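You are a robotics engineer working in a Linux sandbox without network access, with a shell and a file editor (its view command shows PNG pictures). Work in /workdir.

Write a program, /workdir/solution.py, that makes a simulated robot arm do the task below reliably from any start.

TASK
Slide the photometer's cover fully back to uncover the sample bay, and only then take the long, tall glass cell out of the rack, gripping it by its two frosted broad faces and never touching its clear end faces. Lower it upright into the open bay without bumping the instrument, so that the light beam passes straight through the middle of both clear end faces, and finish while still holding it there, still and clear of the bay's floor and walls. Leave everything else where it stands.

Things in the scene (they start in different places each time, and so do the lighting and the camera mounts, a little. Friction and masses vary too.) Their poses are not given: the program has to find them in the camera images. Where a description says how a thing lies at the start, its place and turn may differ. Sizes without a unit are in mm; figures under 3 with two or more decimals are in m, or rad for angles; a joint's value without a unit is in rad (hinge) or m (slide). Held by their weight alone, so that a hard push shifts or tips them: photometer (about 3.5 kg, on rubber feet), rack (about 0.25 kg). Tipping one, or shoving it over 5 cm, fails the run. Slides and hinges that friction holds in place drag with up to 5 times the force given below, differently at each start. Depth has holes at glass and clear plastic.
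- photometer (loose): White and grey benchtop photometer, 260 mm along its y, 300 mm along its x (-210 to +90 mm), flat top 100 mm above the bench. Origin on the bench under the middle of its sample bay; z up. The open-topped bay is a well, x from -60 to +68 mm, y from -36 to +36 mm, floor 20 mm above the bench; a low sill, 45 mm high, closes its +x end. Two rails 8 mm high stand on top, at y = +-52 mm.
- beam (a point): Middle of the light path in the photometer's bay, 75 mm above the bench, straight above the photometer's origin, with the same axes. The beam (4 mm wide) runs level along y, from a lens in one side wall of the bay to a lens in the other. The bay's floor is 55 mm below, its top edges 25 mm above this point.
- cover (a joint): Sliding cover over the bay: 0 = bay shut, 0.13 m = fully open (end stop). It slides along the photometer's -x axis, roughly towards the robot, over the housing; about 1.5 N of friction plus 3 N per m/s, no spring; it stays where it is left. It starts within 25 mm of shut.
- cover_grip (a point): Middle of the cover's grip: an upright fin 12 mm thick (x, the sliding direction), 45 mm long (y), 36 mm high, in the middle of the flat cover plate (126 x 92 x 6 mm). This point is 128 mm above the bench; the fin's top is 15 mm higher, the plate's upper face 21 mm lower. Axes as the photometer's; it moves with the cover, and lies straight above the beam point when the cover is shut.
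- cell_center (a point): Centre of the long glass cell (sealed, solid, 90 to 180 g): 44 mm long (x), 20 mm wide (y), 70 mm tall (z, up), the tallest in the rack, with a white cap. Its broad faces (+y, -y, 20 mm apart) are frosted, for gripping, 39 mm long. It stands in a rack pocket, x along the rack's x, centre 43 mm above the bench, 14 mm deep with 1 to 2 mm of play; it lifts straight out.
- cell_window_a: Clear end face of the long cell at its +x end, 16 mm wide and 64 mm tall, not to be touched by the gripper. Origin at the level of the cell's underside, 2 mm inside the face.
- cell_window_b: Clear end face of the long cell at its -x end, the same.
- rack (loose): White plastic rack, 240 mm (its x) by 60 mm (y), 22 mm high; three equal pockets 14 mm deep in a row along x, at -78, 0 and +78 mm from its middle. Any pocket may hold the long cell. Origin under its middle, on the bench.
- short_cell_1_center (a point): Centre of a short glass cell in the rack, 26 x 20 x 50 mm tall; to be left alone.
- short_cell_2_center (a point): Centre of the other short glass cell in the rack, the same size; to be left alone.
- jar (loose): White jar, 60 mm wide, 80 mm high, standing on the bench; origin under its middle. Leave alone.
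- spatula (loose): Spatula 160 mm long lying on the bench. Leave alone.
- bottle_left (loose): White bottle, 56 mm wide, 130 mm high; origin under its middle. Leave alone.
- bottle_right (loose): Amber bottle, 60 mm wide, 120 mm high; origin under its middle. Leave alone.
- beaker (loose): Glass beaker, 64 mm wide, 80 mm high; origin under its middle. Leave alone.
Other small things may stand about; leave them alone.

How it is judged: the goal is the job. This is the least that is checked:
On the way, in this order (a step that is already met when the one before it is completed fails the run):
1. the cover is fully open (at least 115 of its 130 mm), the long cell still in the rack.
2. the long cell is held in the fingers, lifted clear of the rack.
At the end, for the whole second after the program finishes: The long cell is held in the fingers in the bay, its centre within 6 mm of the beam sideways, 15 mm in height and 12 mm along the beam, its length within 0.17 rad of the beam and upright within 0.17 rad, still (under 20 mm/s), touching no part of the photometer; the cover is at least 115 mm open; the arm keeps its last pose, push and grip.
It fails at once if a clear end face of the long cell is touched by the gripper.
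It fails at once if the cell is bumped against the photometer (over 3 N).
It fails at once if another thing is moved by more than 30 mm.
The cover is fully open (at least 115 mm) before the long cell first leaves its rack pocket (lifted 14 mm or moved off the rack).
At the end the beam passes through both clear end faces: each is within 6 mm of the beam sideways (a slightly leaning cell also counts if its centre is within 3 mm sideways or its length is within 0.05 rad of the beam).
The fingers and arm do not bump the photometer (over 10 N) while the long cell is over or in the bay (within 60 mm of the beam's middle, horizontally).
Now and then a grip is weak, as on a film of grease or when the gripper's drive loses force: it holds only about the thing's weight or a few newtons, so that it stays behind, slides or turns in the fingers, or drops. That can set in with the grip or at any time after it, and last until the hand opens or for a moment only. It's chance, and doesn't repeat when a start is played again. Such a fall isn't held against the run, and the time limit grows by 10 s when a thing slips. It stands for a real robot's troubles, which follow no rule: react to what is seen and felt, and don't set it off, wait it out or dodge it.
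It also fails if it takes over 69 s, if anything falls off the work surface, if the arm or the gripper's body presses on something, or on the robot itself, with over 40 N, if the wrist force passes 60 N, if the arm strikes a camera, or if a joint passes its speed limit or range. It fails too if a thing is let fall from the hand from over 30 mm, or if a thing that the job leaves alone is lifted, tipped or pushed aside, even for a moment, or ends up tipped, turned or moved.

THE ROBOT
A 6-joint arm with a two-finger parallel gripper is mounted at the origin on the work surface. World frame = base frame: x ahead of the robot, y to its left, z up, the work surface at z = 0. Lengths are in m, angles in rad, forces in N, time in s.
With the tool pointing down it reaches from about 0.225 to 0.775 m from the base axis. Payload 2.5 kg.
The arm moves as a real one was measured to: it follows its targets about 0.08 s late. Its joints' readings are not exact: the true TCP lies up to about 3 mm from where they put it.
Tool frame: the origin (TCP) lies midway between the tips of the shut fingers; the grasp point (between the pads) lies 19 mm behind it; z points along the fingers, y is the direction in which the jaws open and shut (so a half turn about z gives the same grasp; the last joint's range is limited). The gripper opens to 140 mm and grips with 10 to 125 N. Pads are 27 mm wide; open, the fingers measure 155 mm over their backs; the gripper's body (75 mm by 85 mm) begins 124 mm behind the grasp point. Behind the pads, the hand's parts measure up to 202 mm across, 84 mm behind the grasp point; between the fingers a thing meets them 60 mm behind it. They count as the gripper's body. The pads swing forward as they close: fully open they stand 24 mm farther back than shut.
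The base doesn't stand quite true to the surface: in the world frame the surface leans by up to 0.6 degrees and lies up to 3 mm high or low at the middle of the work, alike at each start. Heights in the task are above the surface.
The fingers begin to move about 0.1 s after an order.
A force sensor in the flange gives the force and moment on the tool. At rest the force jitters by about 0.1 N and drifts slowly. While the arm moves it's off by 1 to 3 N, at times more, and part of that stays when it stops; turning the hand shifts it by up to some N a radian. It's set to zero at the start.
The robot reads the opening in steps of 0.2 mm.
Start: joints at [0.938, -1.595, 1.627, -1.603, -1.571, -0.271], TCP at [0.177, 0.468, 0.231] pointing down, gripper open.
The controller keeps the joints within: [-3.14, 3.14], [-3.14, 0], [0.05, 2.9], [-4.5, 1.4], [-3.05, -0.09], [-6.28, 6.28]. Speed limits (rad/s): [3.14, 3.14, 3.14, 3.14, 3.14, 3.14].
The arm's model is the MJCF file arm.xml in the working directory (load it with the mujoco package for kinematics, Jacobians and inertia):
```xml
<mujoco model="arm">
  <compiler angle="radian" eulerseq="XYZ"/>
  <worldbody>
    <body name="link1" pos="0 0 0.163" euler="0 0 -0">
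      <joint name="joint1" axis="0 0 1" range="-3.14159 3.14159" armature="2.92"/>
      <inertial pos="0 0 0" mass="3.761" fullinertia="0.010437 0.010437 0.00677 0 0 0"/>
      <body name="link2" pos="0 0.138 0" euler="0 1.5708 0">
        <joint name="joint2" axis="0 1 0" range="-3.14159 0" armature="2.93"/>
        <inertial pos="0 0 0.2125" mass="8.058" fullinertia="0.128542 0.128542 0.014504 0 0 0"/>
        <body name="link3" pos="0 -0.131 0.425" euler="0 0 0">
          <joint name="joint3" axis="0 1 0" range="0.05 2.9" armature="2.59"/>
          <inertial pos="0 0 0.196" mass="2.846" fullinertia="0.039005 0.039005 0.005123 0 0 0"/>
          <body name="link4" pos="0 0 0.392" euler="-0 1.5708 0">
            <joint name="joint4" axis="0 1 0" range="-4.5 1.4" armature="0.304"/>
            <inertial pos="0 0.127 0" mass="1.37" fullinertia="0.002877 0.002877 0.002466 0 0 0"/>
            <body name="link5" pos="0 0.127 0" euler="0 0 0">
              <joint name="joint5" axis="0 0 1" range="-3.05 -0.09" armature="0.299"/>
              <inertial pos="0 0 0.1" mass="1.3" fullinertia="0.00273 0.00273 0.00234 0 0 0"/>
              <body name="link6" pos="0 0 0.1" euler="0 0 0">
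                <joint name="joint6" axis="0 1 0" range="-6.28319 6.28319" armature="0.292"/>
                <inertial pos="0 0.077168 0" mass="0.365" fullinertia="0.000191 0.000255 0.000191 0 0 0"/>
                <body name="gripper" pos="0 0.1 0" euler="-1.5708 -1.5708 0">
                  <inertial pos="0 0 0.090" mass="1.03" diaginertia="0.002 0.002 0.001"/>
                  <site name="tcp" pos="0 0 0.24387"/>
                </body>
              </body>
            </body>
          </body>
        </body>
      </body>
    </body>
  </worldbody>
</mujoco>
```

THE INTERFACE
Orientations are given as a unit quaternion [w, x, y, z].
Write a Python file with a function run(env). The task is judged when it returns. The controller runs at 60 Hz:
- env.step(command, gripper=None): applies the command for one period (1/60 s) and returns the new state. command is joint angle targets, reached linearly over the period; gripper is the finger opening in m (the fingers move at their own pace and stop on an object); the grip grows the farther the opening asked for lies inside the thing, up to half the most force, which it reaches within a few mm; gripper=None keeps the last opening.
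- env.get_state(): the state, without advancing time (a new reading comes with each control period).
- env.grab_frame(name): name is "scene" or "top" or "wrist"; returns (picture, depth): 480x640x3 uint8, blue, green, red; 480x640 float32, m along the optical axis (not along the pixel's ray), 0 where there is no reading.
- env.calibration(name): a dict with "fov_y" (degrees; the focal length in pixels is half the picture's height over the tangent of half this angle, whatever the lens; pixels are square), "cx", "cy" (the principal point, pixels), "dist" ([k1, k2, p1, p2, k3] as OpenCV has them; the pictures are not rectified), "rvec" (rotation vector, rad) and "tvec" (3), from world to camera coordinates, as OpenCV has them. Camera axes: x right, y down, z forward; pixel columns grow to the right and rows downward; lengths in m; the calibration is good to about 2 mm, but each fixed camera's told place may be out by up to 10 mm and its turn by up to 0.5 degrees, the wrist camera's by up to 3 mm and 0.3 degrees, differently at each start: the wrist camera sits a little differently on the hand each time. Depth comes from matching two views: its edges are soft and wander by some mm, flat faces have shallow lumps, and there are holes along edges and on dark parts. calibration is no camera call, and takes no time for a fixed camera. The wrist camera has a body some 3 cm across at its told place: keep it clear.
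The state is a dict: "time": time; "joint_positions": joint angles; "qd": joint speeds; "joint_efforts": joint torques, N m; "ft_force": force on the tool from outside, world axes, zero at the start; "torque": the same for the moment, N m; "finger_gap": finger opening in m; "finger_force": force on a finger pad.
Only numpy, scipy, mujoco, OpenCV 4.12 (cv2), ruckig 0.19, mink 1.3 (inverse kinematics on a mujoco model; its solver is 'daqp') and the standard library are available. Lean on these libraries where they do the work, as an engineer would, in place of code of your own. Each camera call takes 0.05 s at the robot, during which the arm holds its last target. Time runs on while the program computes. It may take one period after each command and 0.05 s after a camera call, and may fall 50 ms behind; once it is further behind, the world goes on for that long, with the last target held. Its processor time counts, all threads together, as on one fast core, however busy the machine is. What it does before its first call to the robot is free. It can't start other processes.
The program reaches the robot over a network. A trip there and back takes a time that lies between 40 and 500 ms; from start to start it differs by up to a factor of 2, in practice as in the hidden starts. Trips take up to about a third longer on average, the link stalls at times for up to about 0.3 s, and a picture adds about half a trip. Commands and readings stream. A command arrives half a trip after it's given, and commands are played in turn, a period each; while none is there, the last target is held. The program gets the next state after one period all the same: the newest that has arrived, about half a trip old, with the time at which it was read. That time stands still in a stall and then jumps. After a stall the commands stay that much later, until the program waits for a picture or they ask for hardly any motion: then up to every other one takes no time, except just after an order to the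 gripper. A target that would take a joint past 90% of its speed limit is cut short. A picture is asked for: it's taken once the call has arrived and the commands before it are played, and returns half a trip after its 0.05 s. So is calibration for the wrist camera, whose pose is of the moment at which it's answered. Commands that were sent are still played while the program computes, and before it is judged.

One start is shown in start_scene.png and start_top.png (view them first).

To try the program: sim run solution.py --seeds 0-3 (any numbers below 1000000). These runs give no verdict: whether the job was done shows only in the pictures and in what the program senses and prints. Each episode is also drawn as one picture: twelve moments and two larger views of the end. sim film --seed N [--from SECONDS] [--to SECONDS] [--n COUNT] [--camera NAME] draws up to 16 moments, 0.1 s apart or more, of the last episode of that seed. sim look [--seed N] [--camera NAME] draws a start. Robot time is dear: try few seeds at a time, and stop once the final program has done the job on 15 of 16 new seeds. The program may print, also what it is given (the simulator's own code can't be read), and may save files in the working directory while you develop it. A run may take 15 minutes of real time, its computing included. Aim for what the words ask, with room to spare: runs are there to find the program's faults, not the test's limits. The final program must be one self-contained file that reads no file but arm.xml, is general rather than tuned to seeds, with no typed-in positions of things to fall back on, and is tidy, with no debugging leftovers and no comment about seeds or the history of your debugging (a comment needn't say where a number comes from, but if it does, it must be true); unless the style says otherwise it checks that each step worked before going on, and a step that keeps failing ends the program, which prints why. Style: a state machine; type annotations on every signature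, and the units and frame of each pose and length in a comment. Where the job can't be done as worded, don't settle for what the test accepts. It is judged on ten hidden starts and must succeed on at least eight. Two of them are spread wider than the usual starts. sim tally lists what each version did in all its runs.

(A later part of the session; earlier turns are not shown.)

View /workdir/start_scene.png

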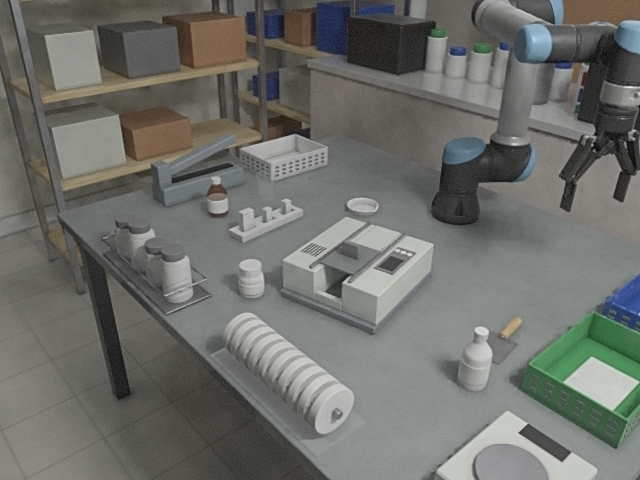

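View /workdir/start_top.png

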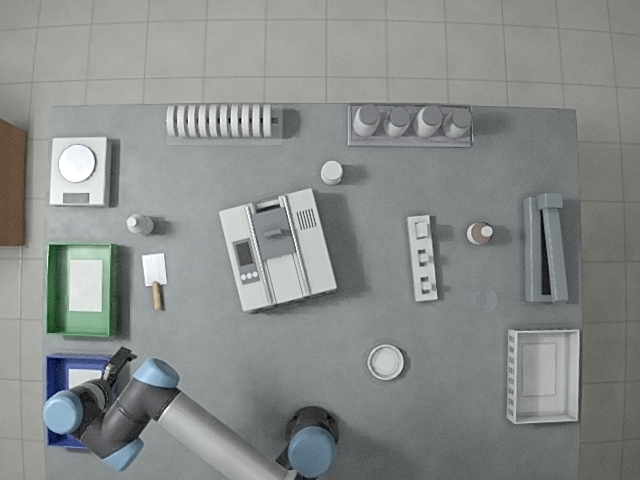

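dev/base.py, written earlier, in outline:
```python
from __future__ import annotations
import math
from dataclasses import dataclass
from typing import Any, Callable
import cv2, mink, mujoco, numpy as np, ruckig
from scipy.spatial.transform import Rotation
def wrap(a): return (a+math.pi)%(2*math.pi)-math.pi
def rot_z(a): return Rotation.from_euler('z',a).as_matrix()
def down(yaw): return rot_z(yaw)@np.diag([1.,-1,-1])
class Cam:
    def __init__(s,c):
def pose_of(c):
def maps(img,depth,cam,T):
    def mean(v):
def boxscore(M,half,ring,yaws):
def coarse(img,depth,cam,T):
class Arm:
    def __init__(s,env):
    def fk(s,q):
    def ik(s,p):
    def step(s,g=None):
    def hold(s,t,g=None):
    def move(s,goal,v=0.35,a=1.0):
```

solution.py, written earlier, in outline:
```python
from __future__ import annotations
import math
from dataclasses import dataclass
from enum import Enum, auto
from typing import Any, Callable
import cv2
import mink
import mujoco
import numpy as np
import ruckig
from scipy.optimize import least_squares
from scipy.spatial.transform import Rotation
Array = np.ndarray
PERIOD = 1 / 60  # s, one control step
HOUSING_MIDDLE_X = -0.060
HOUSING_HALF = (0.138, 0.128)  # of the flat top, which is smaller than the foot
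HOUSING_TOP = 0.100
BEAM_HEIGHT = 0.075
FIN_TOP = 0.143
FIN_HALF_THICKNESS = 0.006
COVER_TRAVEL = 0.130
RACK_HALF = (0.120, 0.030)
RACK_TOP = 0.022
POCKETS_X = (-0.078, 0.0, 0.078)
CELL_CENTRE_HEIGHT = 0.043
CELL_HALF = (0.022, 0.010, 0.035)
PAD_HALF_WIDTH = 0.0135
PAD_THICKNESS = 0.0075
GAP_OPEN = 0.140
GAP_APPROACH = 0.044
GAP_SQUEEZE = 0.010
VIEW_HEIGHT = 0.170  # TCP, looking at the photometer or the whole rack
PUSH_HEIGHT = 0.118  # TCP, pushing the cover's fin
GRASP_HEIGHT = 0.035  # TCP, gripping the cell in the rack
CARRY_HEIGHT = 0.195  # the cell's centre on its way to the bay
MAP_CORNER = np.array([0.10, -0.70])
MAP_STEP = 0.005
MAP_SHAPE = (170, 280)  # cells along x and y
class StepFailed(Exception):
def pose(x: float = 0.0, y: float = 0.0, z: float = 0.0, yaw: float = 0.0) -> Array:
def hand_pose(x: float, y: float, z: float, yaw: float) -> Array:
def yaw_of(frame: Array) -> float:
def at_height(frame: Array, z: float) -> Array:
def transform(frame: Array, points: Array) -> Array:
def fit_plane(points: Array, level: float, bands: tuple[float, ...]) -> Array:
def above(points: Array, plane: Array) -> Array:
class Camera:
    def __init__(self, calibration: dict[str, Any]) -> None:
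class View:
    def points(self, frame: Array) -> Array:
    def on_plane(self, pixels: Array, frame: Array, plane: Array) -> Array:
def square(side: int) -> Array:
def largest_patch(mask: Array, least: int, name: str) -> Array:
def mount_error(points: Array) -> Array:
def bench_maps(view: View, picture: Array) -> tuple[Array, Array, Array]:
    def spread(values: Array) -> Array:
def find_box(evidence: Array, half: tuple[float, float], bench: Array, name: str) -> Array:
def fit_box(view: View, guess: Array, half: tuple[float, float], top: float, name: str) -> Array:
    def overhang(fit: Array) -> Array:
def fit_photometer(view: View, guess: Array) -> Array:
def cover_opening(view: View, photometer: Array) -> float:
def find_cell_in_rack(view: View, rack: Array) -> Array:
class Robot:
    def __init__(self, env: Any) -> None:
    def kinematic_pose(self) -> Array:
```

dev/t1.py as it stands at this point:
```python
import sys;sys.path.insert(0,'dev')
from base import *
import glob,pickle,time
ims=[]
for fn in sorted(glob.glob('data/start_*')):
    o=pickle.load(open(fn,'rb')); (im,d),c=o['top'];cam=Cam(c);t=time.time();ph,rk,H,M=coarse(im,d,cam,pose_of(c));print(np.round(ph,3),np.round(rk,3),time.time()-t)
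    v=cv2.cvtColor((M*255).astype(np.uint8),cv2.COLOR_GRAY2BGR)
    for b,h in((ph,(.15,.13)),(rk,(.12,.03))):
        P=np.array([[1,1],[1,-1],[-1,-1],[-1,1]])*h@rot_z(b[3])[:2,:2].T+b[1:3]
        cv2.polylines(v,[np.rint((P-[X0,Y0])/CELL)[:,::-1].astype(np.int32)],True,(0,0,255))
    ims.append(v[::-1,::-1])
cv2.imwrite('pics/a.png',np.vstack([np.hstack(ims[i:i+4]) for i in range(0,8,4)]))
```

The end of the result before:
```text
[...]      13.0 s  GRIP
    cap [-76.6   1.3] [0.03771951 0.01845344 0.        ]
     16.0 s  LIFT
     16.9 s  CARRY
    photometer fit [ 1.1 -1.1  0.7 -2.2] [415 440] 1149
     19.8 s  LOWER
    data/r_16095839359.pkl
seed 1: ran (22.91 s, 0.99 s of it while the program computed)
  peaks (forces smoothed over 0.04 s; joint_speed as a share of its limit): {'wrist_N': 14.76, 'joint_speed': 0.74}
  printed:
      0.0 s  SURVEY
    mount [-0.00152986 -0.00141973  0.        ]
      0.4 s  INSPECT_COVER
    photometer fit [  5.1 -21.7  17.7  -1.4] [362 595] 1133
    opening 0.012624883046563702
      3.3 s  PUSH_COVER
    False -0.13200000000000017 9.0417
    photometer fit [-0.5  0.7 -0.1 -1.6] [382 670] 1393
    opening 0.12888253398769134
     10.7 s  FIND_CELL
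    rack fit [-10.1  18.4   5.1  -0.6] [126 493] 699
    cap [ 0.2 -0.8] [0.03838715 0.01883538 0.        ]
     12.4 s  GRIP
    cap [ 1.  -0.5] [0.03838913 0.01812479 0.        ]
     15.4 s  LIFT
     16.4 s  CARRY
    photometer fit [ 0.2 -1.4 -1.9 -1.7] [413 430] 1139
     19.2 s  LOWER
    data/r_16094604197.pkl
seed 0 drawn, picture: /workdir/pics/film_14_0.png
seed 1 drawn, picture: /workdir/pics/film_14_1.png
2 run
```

```bash
cd /workdir; cat > dev/sheet.py <<'E'
exec(open('dev/lib.py').read())
o=load(sys.argv[1]);idx=[int(a) for a in sys.argv[2:]];F=[f for f in o['frames'] if f[0]=='wrist'];ims=[]
X=r.mount
for i in idx:
    _,(im,d),q,n=F[i];P=View(r.camera.rays,d,X).points(np.eye(4))
    h=cv2.applyColorMap(np.clip((0.05-np.nan_to_num(P[...,2]))/0.15*255,0,255).astype(np.uint8),cv2.COLORMAP_TURBO);h[d==0]=0
    c=lambda a:cv2.resize(a[170:410,240:440],None,fx=2,fy=2,interpolation=cv2.INTER_NEAREST)
    ims.append(np.vstack([c(im),c(h)]))
cv2.imwrite('pics/a.png',np.hstack(ims))
E
python dev/sheet.py 839359 -5 -4 -3 -2 -1; python -c "
exec(open('dev/lib.py').read())
np.set_printoptions(precision=2)
o=load('839359');trace(o,7,9.8,8);print();trace(o,15,17,4);trace(o,17,25,15)"
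```

View /workdir/pics/film_14_0.png

View /workdir/pics/a.png

```text
7.04 [490.64 113.58 121.  ] [ 6.7  -1.43  0.17] [ 6.71  2.46 -3.44] -0.0 3.1 0.0140
7.17 [487.72 114.42 121.  ] [ 3.38 -0.43  0.17] [ 6.64  4.23 -2.94] -0.0 3.1 0.0064
7.31 [487.59 114.46 121.  ] [0.84 0.35 0.23] [ 7.13  3.49 -3.91] -0.0 3.0 0.0016
7.43 [487.59 114.46 121.  ] [0.72 0.38 0.23] [ 7.09  3.39 -3.43] -0.0 3.0 0.0017
7.58 [487.21 114.57 121.  ] [1.05 0.29 0.23] [ 7.32  3.55 -3.54] -0.0 3.1 0.0017
7.70 [486.83 114.68 121.  ] [1.1  0.28 0.22] [ 7.29  3.68 -3.55] -0.0 3.1 0.0017
7.84 [486.45 114.79 121.  ] [1.07 0.29 0.22] [ 7.52  3.81 -3.38] -0.0 3.1 0.0017
7.97 [486.06 114.9  121.  ] [1.1  0.29 0.23] [ 7.31  3.7  -3.46] -0.0 3.1 0.0017
8.11 [485.68 115.01 121.  ] [1.08 0.29 0.23] [ 7.58  3.89 -3.3 ] -0.0 3.1 0.0017
8.24 [485.29 115.12 121.  ] [1.08 0.3  0.23] [ 7.2   3.82 -2.97] -0.0 3.1 0.0017
8.37 [484.91 115.23 121.  ] [1.1  0.3  0.22] [ 7.05  3.42 -3.08] -0.0 3.1 0.0017
8.51 [484.52 115.34 121.  ] [1.08 0.31 0.23] [ 7.12  4.1  -3.08] -0.0 3.1 0.0017
8.64 [484.14 115.45 121.  ] [1.08 0.31 0.23] [ 6.88  3.52 -3.11] -0.0 3.1 0.0017
8.78 [483.76 115.57 121.  ] [1.15 0.29 0.24] [ 9.13  3.51 -4.58] -0.0 3.9 0.0020
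8.91 [483.37 115.68 121.  ] [1.33 0.18 0.24] [ 9.62  2.36 -4.91] -0.0 4.5 0.0024
9.04 [482.99 115.79 121.  ] [1.34 0.03 0.24] [ 9.8   1.27 -5.31] -0.0 4.9 0.0024
9.18 [482.6 115.9 121. ] [ 1.36 -0.1   0.24] [ 9.91  0.47 -5.34] -0.0 5.0 0.0025
9.31 [482.22 116.01 121.  ] [ 1.37 -0.2   0.24] [ 9.97 -0.5  -5.33] -0.0 5.1 0.0025
9.44 [482.07 116.05 121.  ] [ 1.15 -0.21  0.25] [ 9.82 -0.6  -5.19] -0.0 5.2 0.0025
9.57 [486.25 114.85 121.  ] [-3.16  1.    0.24] [ 9.81 -0.86 -5.57] -0.0 5.1 0.0090
9.70 [489.7  113.85 121.  ] [-5.38  1.56  0.02] [-1.16 -0.03 -0.54] -0.0 0.0 0.0123

15.01 [ 411.86 -288.85   53.81] [ 0.02 -0.02 11.59] [ 5.9  -7.4  -0.22] 44.1 0.0 0.0319
15.07 [ 411.86 -288.85   47.19] [ 0.01 -0.02 12.38] [ 6.09 -6.6   0.93] 44.1 0.0 0.0342
15.14 [ 411.86 -288.85   41.81] [ 0.02 -0.01 10.26] [ 5.1  -6.54  0.03] 44.1 0.0 0.0284
15.21 [ 411.86 -288.85   39.54] [-0.04  0.04  6.19] [ 6.22 -7.3   0.18] 44.1 0.0 0.0175
15.28 [ 411.86 -288.85   39.29] [-0.15  0.16  1.94] [ 6.65 -6.89 -1.08] 44.1 0.0 0.0062
15.33 [ 411.86 -288.85   39.29] [-0.15  0.16  0.27] [ 6.31 -6.71 -0.86] 44.1 0.0 0.0017
15.40 [ 411.86 -288.85   39.29] [-0.09  0.1  -0.1 ] [ 6.41 -7.06 -0.15] 44.1 0.0 0.0003
15.59 [ 411.86 -288.85   39.29] [-0.01  0.   -0.01] [ 6.19 -7.16 -0.04] 44.1 0.0 0.0000
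15.67 [ 411.86 -288.85   39.29] [ 0. -0. -0.] [ 6.37 -7.1  -0.26] 44.1 0.0 0.0000
15.73 [ 411.86 -288.85   39.29] [-0. -0. -0.] [ 6.41 -7.01 -0.2 ] 31.9 0.0 0.0000
15.79 [ 411.86 -288.85   39.29] [ 0.04 -0.08  0.07] [ 4.79 -1.71 19.58] 18.5 57.0 0.0001
15.87 [ 411.86 -288.85   39.29] [ 0.18 -0.16  0.23] [ 6.49 -6.72  2.56] 18.5 61.4 0.0003
15.93 [ 411.86 -288.85   39.29] [ 0.17 -0.15  0.23] [ 6.47 -6.8   2.41] 18.5 61.4 0.0003
15.99 [ 411.86 -288.85   39.29] [ 0.17 -0.15  0.23] [ 6.39 -6.86  2.6 ] 18.5 61.4 0.0003
16.18 [ 411.86 -288.85   39.36] [ 0.18 -0.15  0.16] [ 6.37 -6.88  2.53] 18.5 61.4 0.0004
16.26 [ 411.86 -288.85   40.14] [ 0.17 -0.15 -0.61] [ 6.68 -6.98  1.74] 18.5 61.4 0.0026
16.32 [ 411.86 -288.85   42.47] [ 0.    0.01 -2.84] [ 5.96 -7.04 -1.87] 18.5 61.1 0.0079
16.38 [ 411.86 -288.85   46.5 ] [-0.14  0.16 -6.07] [ 5.64 -7.22 -2.35] 18.5 61.1 0.0161
16.40 [ 411.86 -288.85   51.52] [ -0.15   0.18 -10.63] [ 5.45 -7.43 -2.27] 18.5 61.1 0.0286
16.52 [ 411.86 -288.85   56.59] [  0.04  -0.05 -10.59] [ 6.78 -6.66 -1.03] 18.5 61.1 0.0295
16.59 [ 411.86 -288.85   60.76] [ -0.19   0.21 -12.67] [ 5.92 -6.79 -3.49] 18.5 61.1 0.0339
16.66 [ 411.86 -288.85   63.28] [ -0.16   0.18 -10.62] [ 6.07 -6.63 -1.8 ] 18.5 61.1 0.0282
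16.72 [ 411.86 -288.85   64.19] [-0.06  0.08 -7.23] [ 6.17 -5.7  -2.15] 18.5 61.1 0.0194
16.79 [ 411.86 -288.85   64.29] [ 0.02 -0.02 -2.96] [ 6.63 -6.95 -2.07] 18.5 61.1 0.0082
16.85 [ 411.86 -288.85   64.29] [ 0.04 -0.04 -1.01] [ 6.72 -6.85 -0.96] 18.5 61.1 0.0030
16.92 [ 411.86 -288.85   64.29] [ 0.02 -0.02 -0.16] [ 6.9  -7.19 -1.65] 18.5 61.1 0.0006
17.18 [ 411.86 -288.85   65.06] [-0.07  0.08 -0.88] [ 6.83 -7.11 -1.68] 18.5 61.1 0.0020
17.43 [ 411.86 -288.85  101.56] [ -0.34   0.37 -24.49] [ 5.67 -6.54 -4.63] 18.5 61.1 0.0640
17.68 [ 411.86 -288.85  169.39] [  0.03  -0.04 -29.4 ] [ 5.14 -4.92 -1.74] 18.5 61.1 0.0764
17.93 [ 411.86 -288.85  189.73] [ 0.2  -0.23 -3.03] [ 6.69 -6.25 -0.07] 18.5 61.1 0.0093
18.18 [ 418.57 -275.17  189.73] [ -5.61 -11.31  -0.12] [ 5.7  -8.49 -2.64] 18.5 61.1 0.0239
18.38 [ 449.74 -211.6   189.73] [-23.11 -47.13  -0.19] [ 6.84 -6.53  0.47] 18.5 61.0 0.1042
18.68 [ 488.26 -133.03  189.73] [-30.67 -62.79  -0.16] [ 6.32 -4.69 -1.49] 18.5 61.0 0.1429
18.93 [526.78 -54.47 189.73] [-30.64 -62.68  -0.07] [ 5.6  -2.57 -1.76] 18.5 61.0 0.1390
19.18 [565.24  23.97 189.73] [-30.6  -62.57  -0.05] [ 1.07 -0.77 -0.5 ] 18.5 61.0 0.1280
19.43 [591.38  77.27 189.73] [-18.97 -38.76  -0.07] [ 0.78  1.09 -2.67] 18.5 61.0 0.0720
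19.68 [594.57  83.78 189.73] [-1.53 -2.7  -0.25] [-0.88  1.56 -2.25] 18.5 61.0 0.0057
20.18 [594.65  83.64 186.58] [-0.14  0.14  2.9 ] [-0.84 -0.1  -0.82] 18.5 61.0 0.0076
20.43 [595.29  82.52 161.84] [-0.26  0.44  9.57] [-0.44  0.58 -1.74] 18.5 61.0 0.0238
20.68 [595.34  82.44 158.92] [-0.16  0.01  0.98] [-0.51  0.43 -1.52] 18.5 61.0 0.0034
20.92 [595.34  82.44 140.6 ] [ 0.07  0.   11.4 ] [-1.67 -0.19 -1.98] 18.5 61.0 0.0279
21.17 [595.34  82.44 115.6 ] [-0.08  0.01 12.29] [-0.23  0.26 -0.63] 18.5 61.0 0.0307
21.43 [595.34  82.44  90.6 ] [-0.08  0.01 11.44] [-0.35  1.38 -1.65] 18.5 61.0 0.0286
21.67 [595.34  82.44  71.69] [-0.18  0.01  6.98] [-0.8   1.07 -2.48] 18.5 61.0 0.0180
21.93 [595.34  82.44  70.18] [-0.19  0.01 -0.21] [-0.85  0.33 -0.76] 18.5 61.0 0.0004
```

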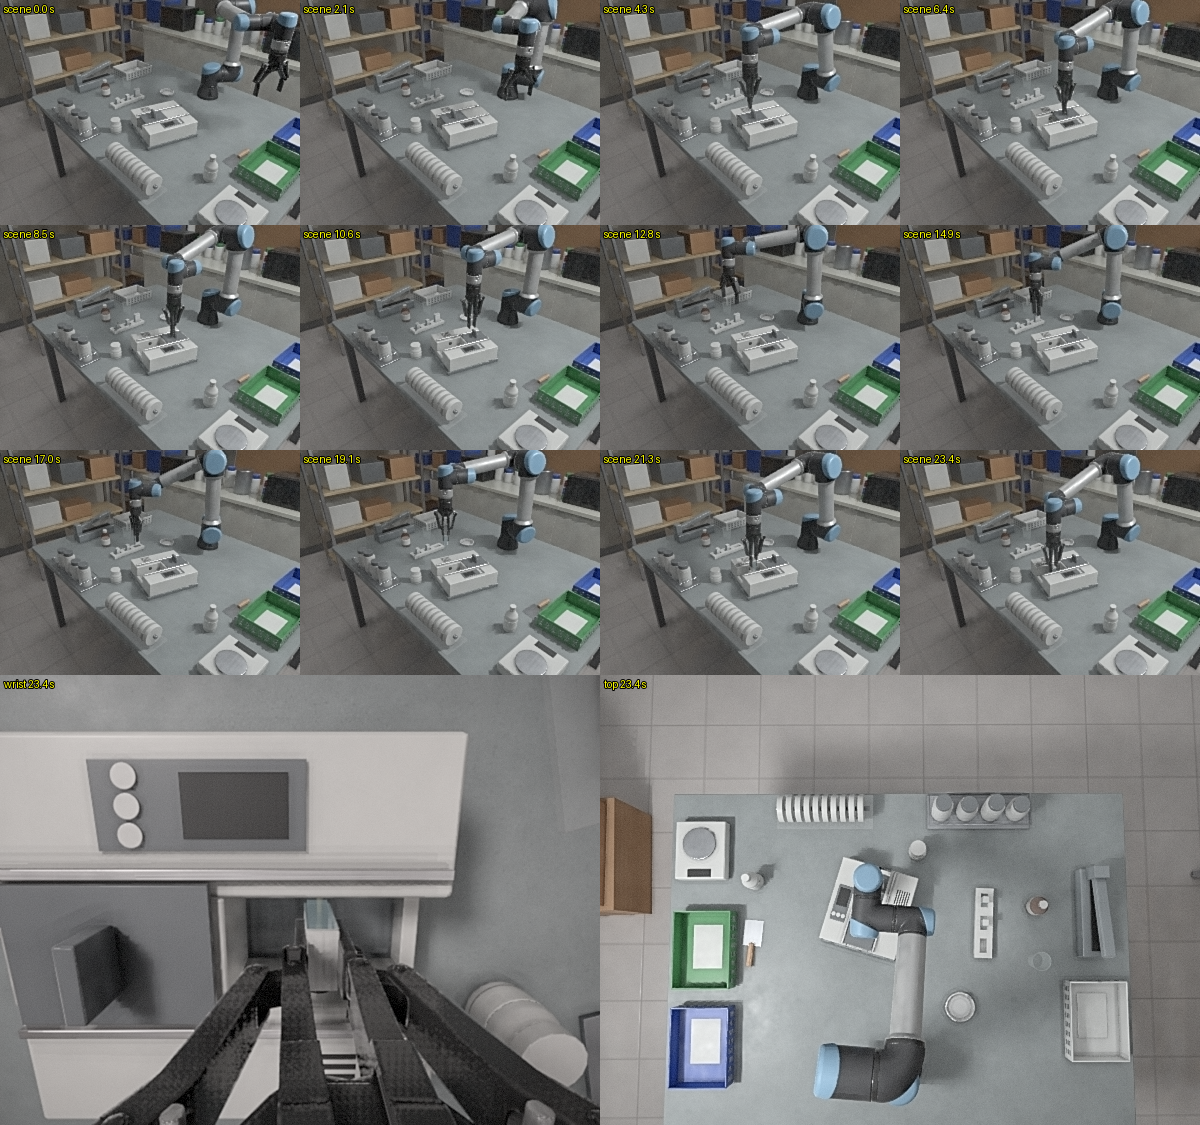

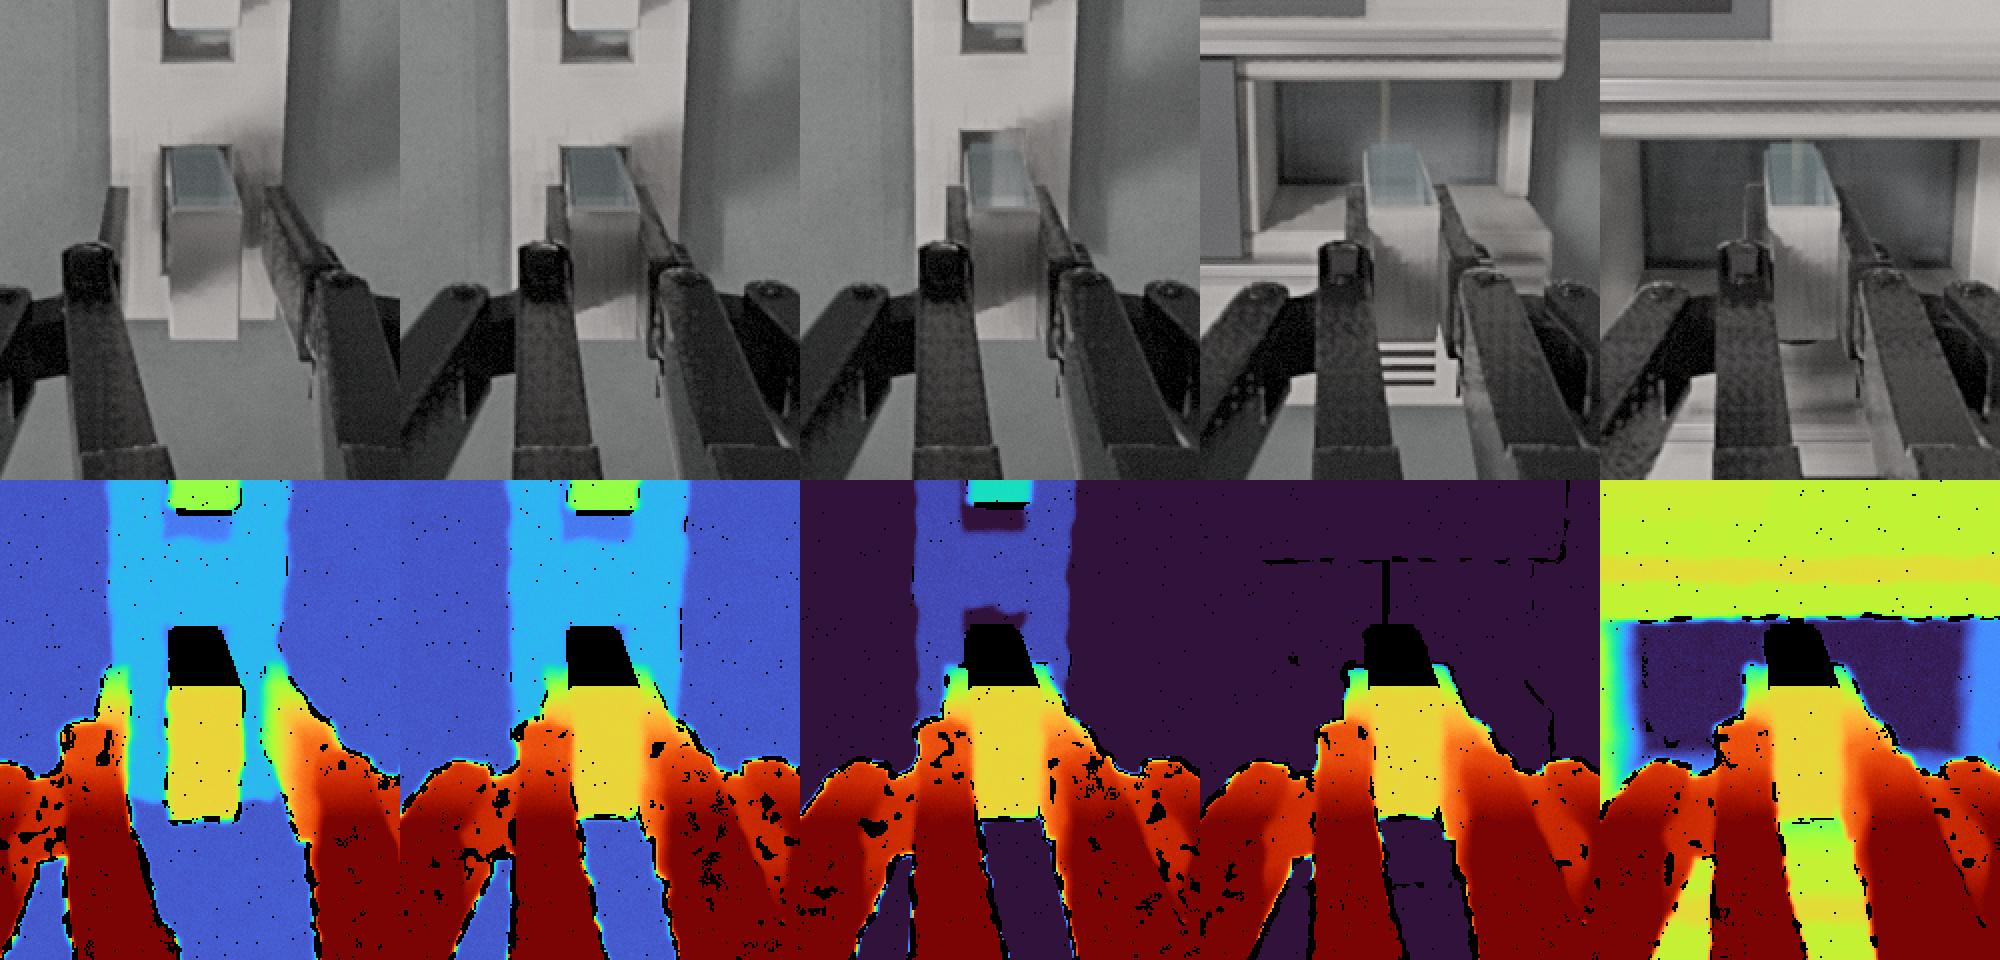

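```bash
cd /workdir; cat > dev/t7.py <<'E'
exec(open('dev/lib.py').read())
import io,contextlib
for key in sys.argv[1:]:
    o=load(key);F=[f for f in o['frames'] if f[0]=='wrist'];X=r.mount*1;X=np.linalg.inv(fk(o['log'][0][0]))@Camera(o['cal']['wrist']).told_pose
    X=pose(*-mount_error(View(r.camera.rays,F[0][1][1],X).points(np.eye(4))))@X
    V=[View(r.camera.rays,f[1][1],fk(f[2])@X) for f in F]
    T=fk(F[1][2]);g=pose(*T[:2,3],0,yaw_of(T)-math.pi/2)@pose(.03)
    for i in(1,2,len(V)-2):
        p=fit_photometer(V[i],g);print(i,p[:3,3]*1e3,yaw_of(p))
        if i>1:
            B=V[i].on_plane(V[i].depth==0,p,np.array([0,0,.075]));B=B[(abs(B[:,0])<.008)&(B[:,1]>(-.02 if i==2 else .02))&(B[:,1]<.028)];print('beam x',np.median(B[:,0])*1e3,B[:,0].mean()*1e3,len(B))
    for i in range(len(V)-5,len(V)):
        P=V[i].points(fk(F[i][2]));P=P[(abs(P[...,1])<.004)&(abs(P[...,2]+.043)<.006)&(abs(P[...,0])<.04)]
        print(np.percentile(P[:,0],[0,2,98,100])*1e3,np.polyfit(P[:,0],P[:,2],1)*1e3,len(P))
E
python dev/t7.py 839359 604197; for s in $(seq 100 123); do sim look --seed $s --camera top; done | awk '{print $2}' > dev/l.txt; python -c "
import cv2,numpy as np
I=[cv2.resize(cv2.imread(l.strip())[80:440,80:560],None,fx=.66,fy=.66) for l in open('/workdir/dev/l.txt')]
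cv2.imwrite('/workdir/pics/a.png',np.vstack([np.hstack(I[i:i+6]) for i in range(0,24,6)]))"
```

View /workdir/pics/a.png

```text
photometer fit [-5.  -8.4 32.7 -1.7] [431 609] 1168
1 [596.625  82.942   3.008] -0.28150514534158344
photometer fit [-7.2 -8.4 34.5 -1.9] [368 644] 1395
2 [594.584  83.787   2.744] -0.2796813636225845
beam x 0.32153763467943075 0.29765779735587955 219
photometer fit [-6.  -9.5 35.3 -2.2] [417 440] 1150
8 [595.36   82.441   3.205] -0.27887616554645406
beam x 0.03965433246588129 0.04079899657829725 32
[-23.062 -18.914  17.914  18.316] [ 12.077 -42.659] 935
[-21.123 -18.585  17.716  18.384] [ 12.51 -42.32] 919
[-22.243 -18.938  17.665  18.247] [ 13.728 -42.313] 927
[-21.584 -18.229  17.555  18.123] [ 13.24  -42.317] 911
[-39.942 -20.139  17.74   18.448] [  5.952 -42.257] 942
photometer fit [  5.1 -21.7  17.7  -1.4] [362 595] 1133
1 [681.089 142.07    1.805] 0.2795345300073586
photometer fit [  4.6 -21.   17.7  -1.6] [382 670] 1393
2 [680.428 142.66    1.64 ] 0.27946056606205516
beam x 0.10110551508058646 0.1263967509419427 220
photometer fit [  4.8 -22.4  15.8  -1.7] [413 430] 1139
8 [681.047 141.228   1.902] 0.27762317666282893
beam x 0.029778741203551062 0.03092227253827782 32
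[-22.145 -18.93   18.715  19.311] [  1.243 -42.845] 935
[-22.197 -18.986  18.582  19.155] [  0.757 -42.618] 930
[-22.923 -19.413  18.435  19.308] [  7.476 -42.618] 946
[-21.567 -18.676  18.281  18.965] [ 10.741 -42.469] 925
[-22.081 -19.032  18.427  19.111] [ -3.108 -42.428] 919
```

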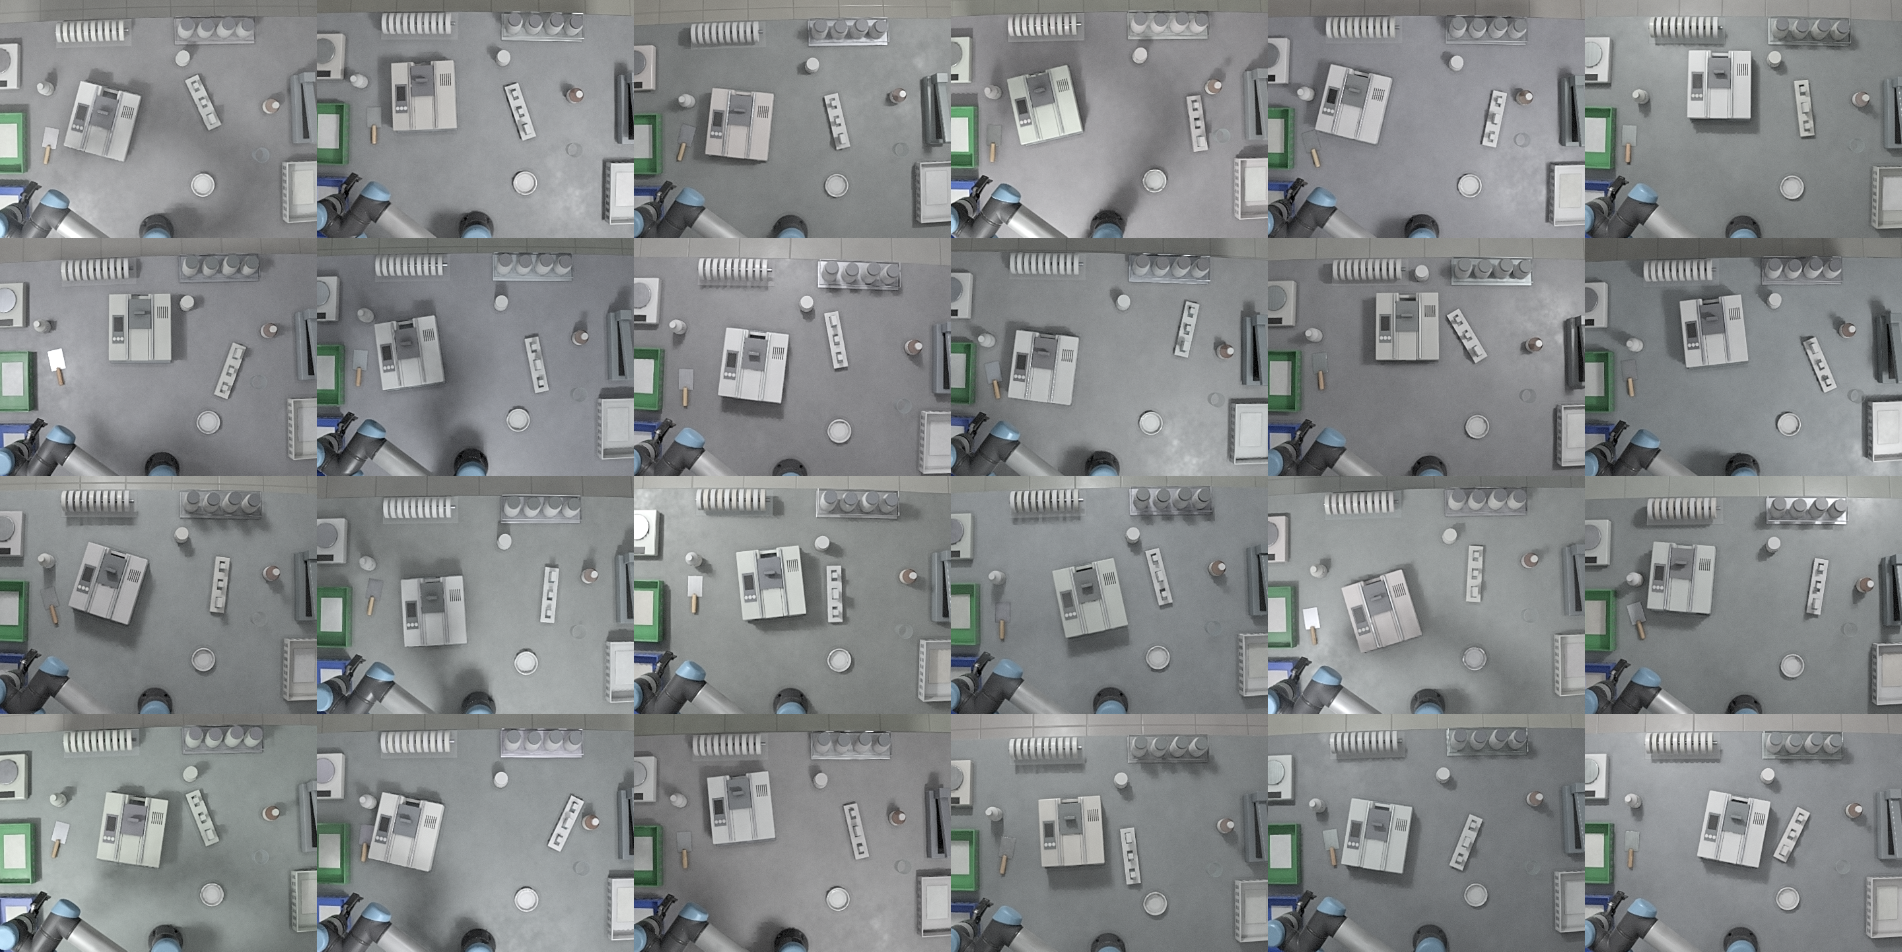

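```bash
cd /workdir; cat > dev/t8.py <<'E'
exec(open('dev/lib.py').read())
o=load('839359');F=[f for f in o['frames'] if f[0]=='wrist']
for i in(4,-2):
    P=View(r.camera.rays,F[i][1][1],r.mount).points(np.eye(4))*1e3
    for z in range(-10,-150,-10):
        Q=P[(abs(P[...,2]-z)<3)&(abs(P[...,0])<22)&(abs(P[...,1])<110)]
        if len(Q)>5:print(i,z,np.percentile(Q[:,1],[1,99]))
# bottle profile and rack-search margins
import solution
for fn in sorted(glob.glob('data/start_*')):
    o=pickle.load(open(fn,'rb'));(pic,d),c=o['top'];cam=Camera(c);height,white,bench=bench_maps(View(cam.rays,d,cam.told_pose),pic)
    whiter = np.clip((white / np.median(white[np.abs(height) < 0.005]) - 1) / 0.4, 0, 1)
    M=((np.clip(height / RACK_TOP, 0, 1) + whiter) / 2 * (height < 0.085)).astype(np.float32)
    sys.path.insert(0,'dev');import base
    b=base.boxscore(M,(.12,.03),.02,np.radians(np.arange(-90,90,6)))
    i,j=int((b[1]-.1)/.005),int((b[2]+.7)/.005);cv2.circle(M,(j,i),26,0,-1)
    print(np.round(b,2),np.round(base.boxscore(M,(.12,.03),.02,np.radians(np.arange(-90,90,6))),2))
E
python dev/t8.py; sim look --seed 119 --camera scene
```

```text
4 -10 [-31.232  39.056]
4 -20 [-27.984  37.541]
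4 -30 [-39.5    47.612]
4 -40 [-52.922  66.511]
4 -50 [-54.669  50.07 ]
4 -60 [-61.325  74.2  ]
4 -70 [-53.613  53.009]
4 -80 [-54.244  64.083]
4 -90 [-53.53  59.18]
4 -100 [-56.212  57.582]
4 -110 [-55.166  57.288]
4 -120 [-55.355  57.611]
4 -130 [-54.339  60.956]
4 -140 [-55.4    60.098]
-2 -10 [-15.214  47.3  ]
-2 -20 [-19.316  45.515]
-2 -30 [-40.501  48.662]
-2 -40 [-13.918  20.458]
-2 -50 [-29.744  40.043]
-2 -60 [-43.836  46.761]
-2 -70 [-37.535  43.49 ]
-2 -80 [-39.091  47.888]
-2 -90 [-40.884  45.045]
-2 -100 [-43.359  48.692]
-2 -110 [-46.004  48.86 ]
-2 -120 [-46.518  50.565]
-2 -130 [-48.482  53.08 ]
-2 -140 [-50.698  56.114]
[ 0.69  0.43 -0.34 -0.42] [0.4  0.76 0.63 0.  ]
[ 0.6   0.45 -0.26 -0.52] [0.41 0.75 0.62 0.  ]
[ 0.59  0.4  -0.16  0.1 ] [0.45 0.74 0.64 0.  ]
[ 0.62  0.5  -0.29 -0.1 ] [0.43 0.74 0.62 0.  ]
[ 0.68  0.4  -0.15 -0.1 ] [ 0.43  0.85  0.22 -1.57]
[ 0.68  0.56 -0.29  0.  ] [0.43 0.76 0.62 0.  ]
[ 0.62  0.48 -0.17 -0.1 ] [ 0.37  0.82  0.7  -1.57]
[ 0.66  0.5  -0.12  0.31] [0.45 0.74 0.62 0.  ]
picture: /workdir/pics/look_29.png
```

View /workdir/pics/look_29.png

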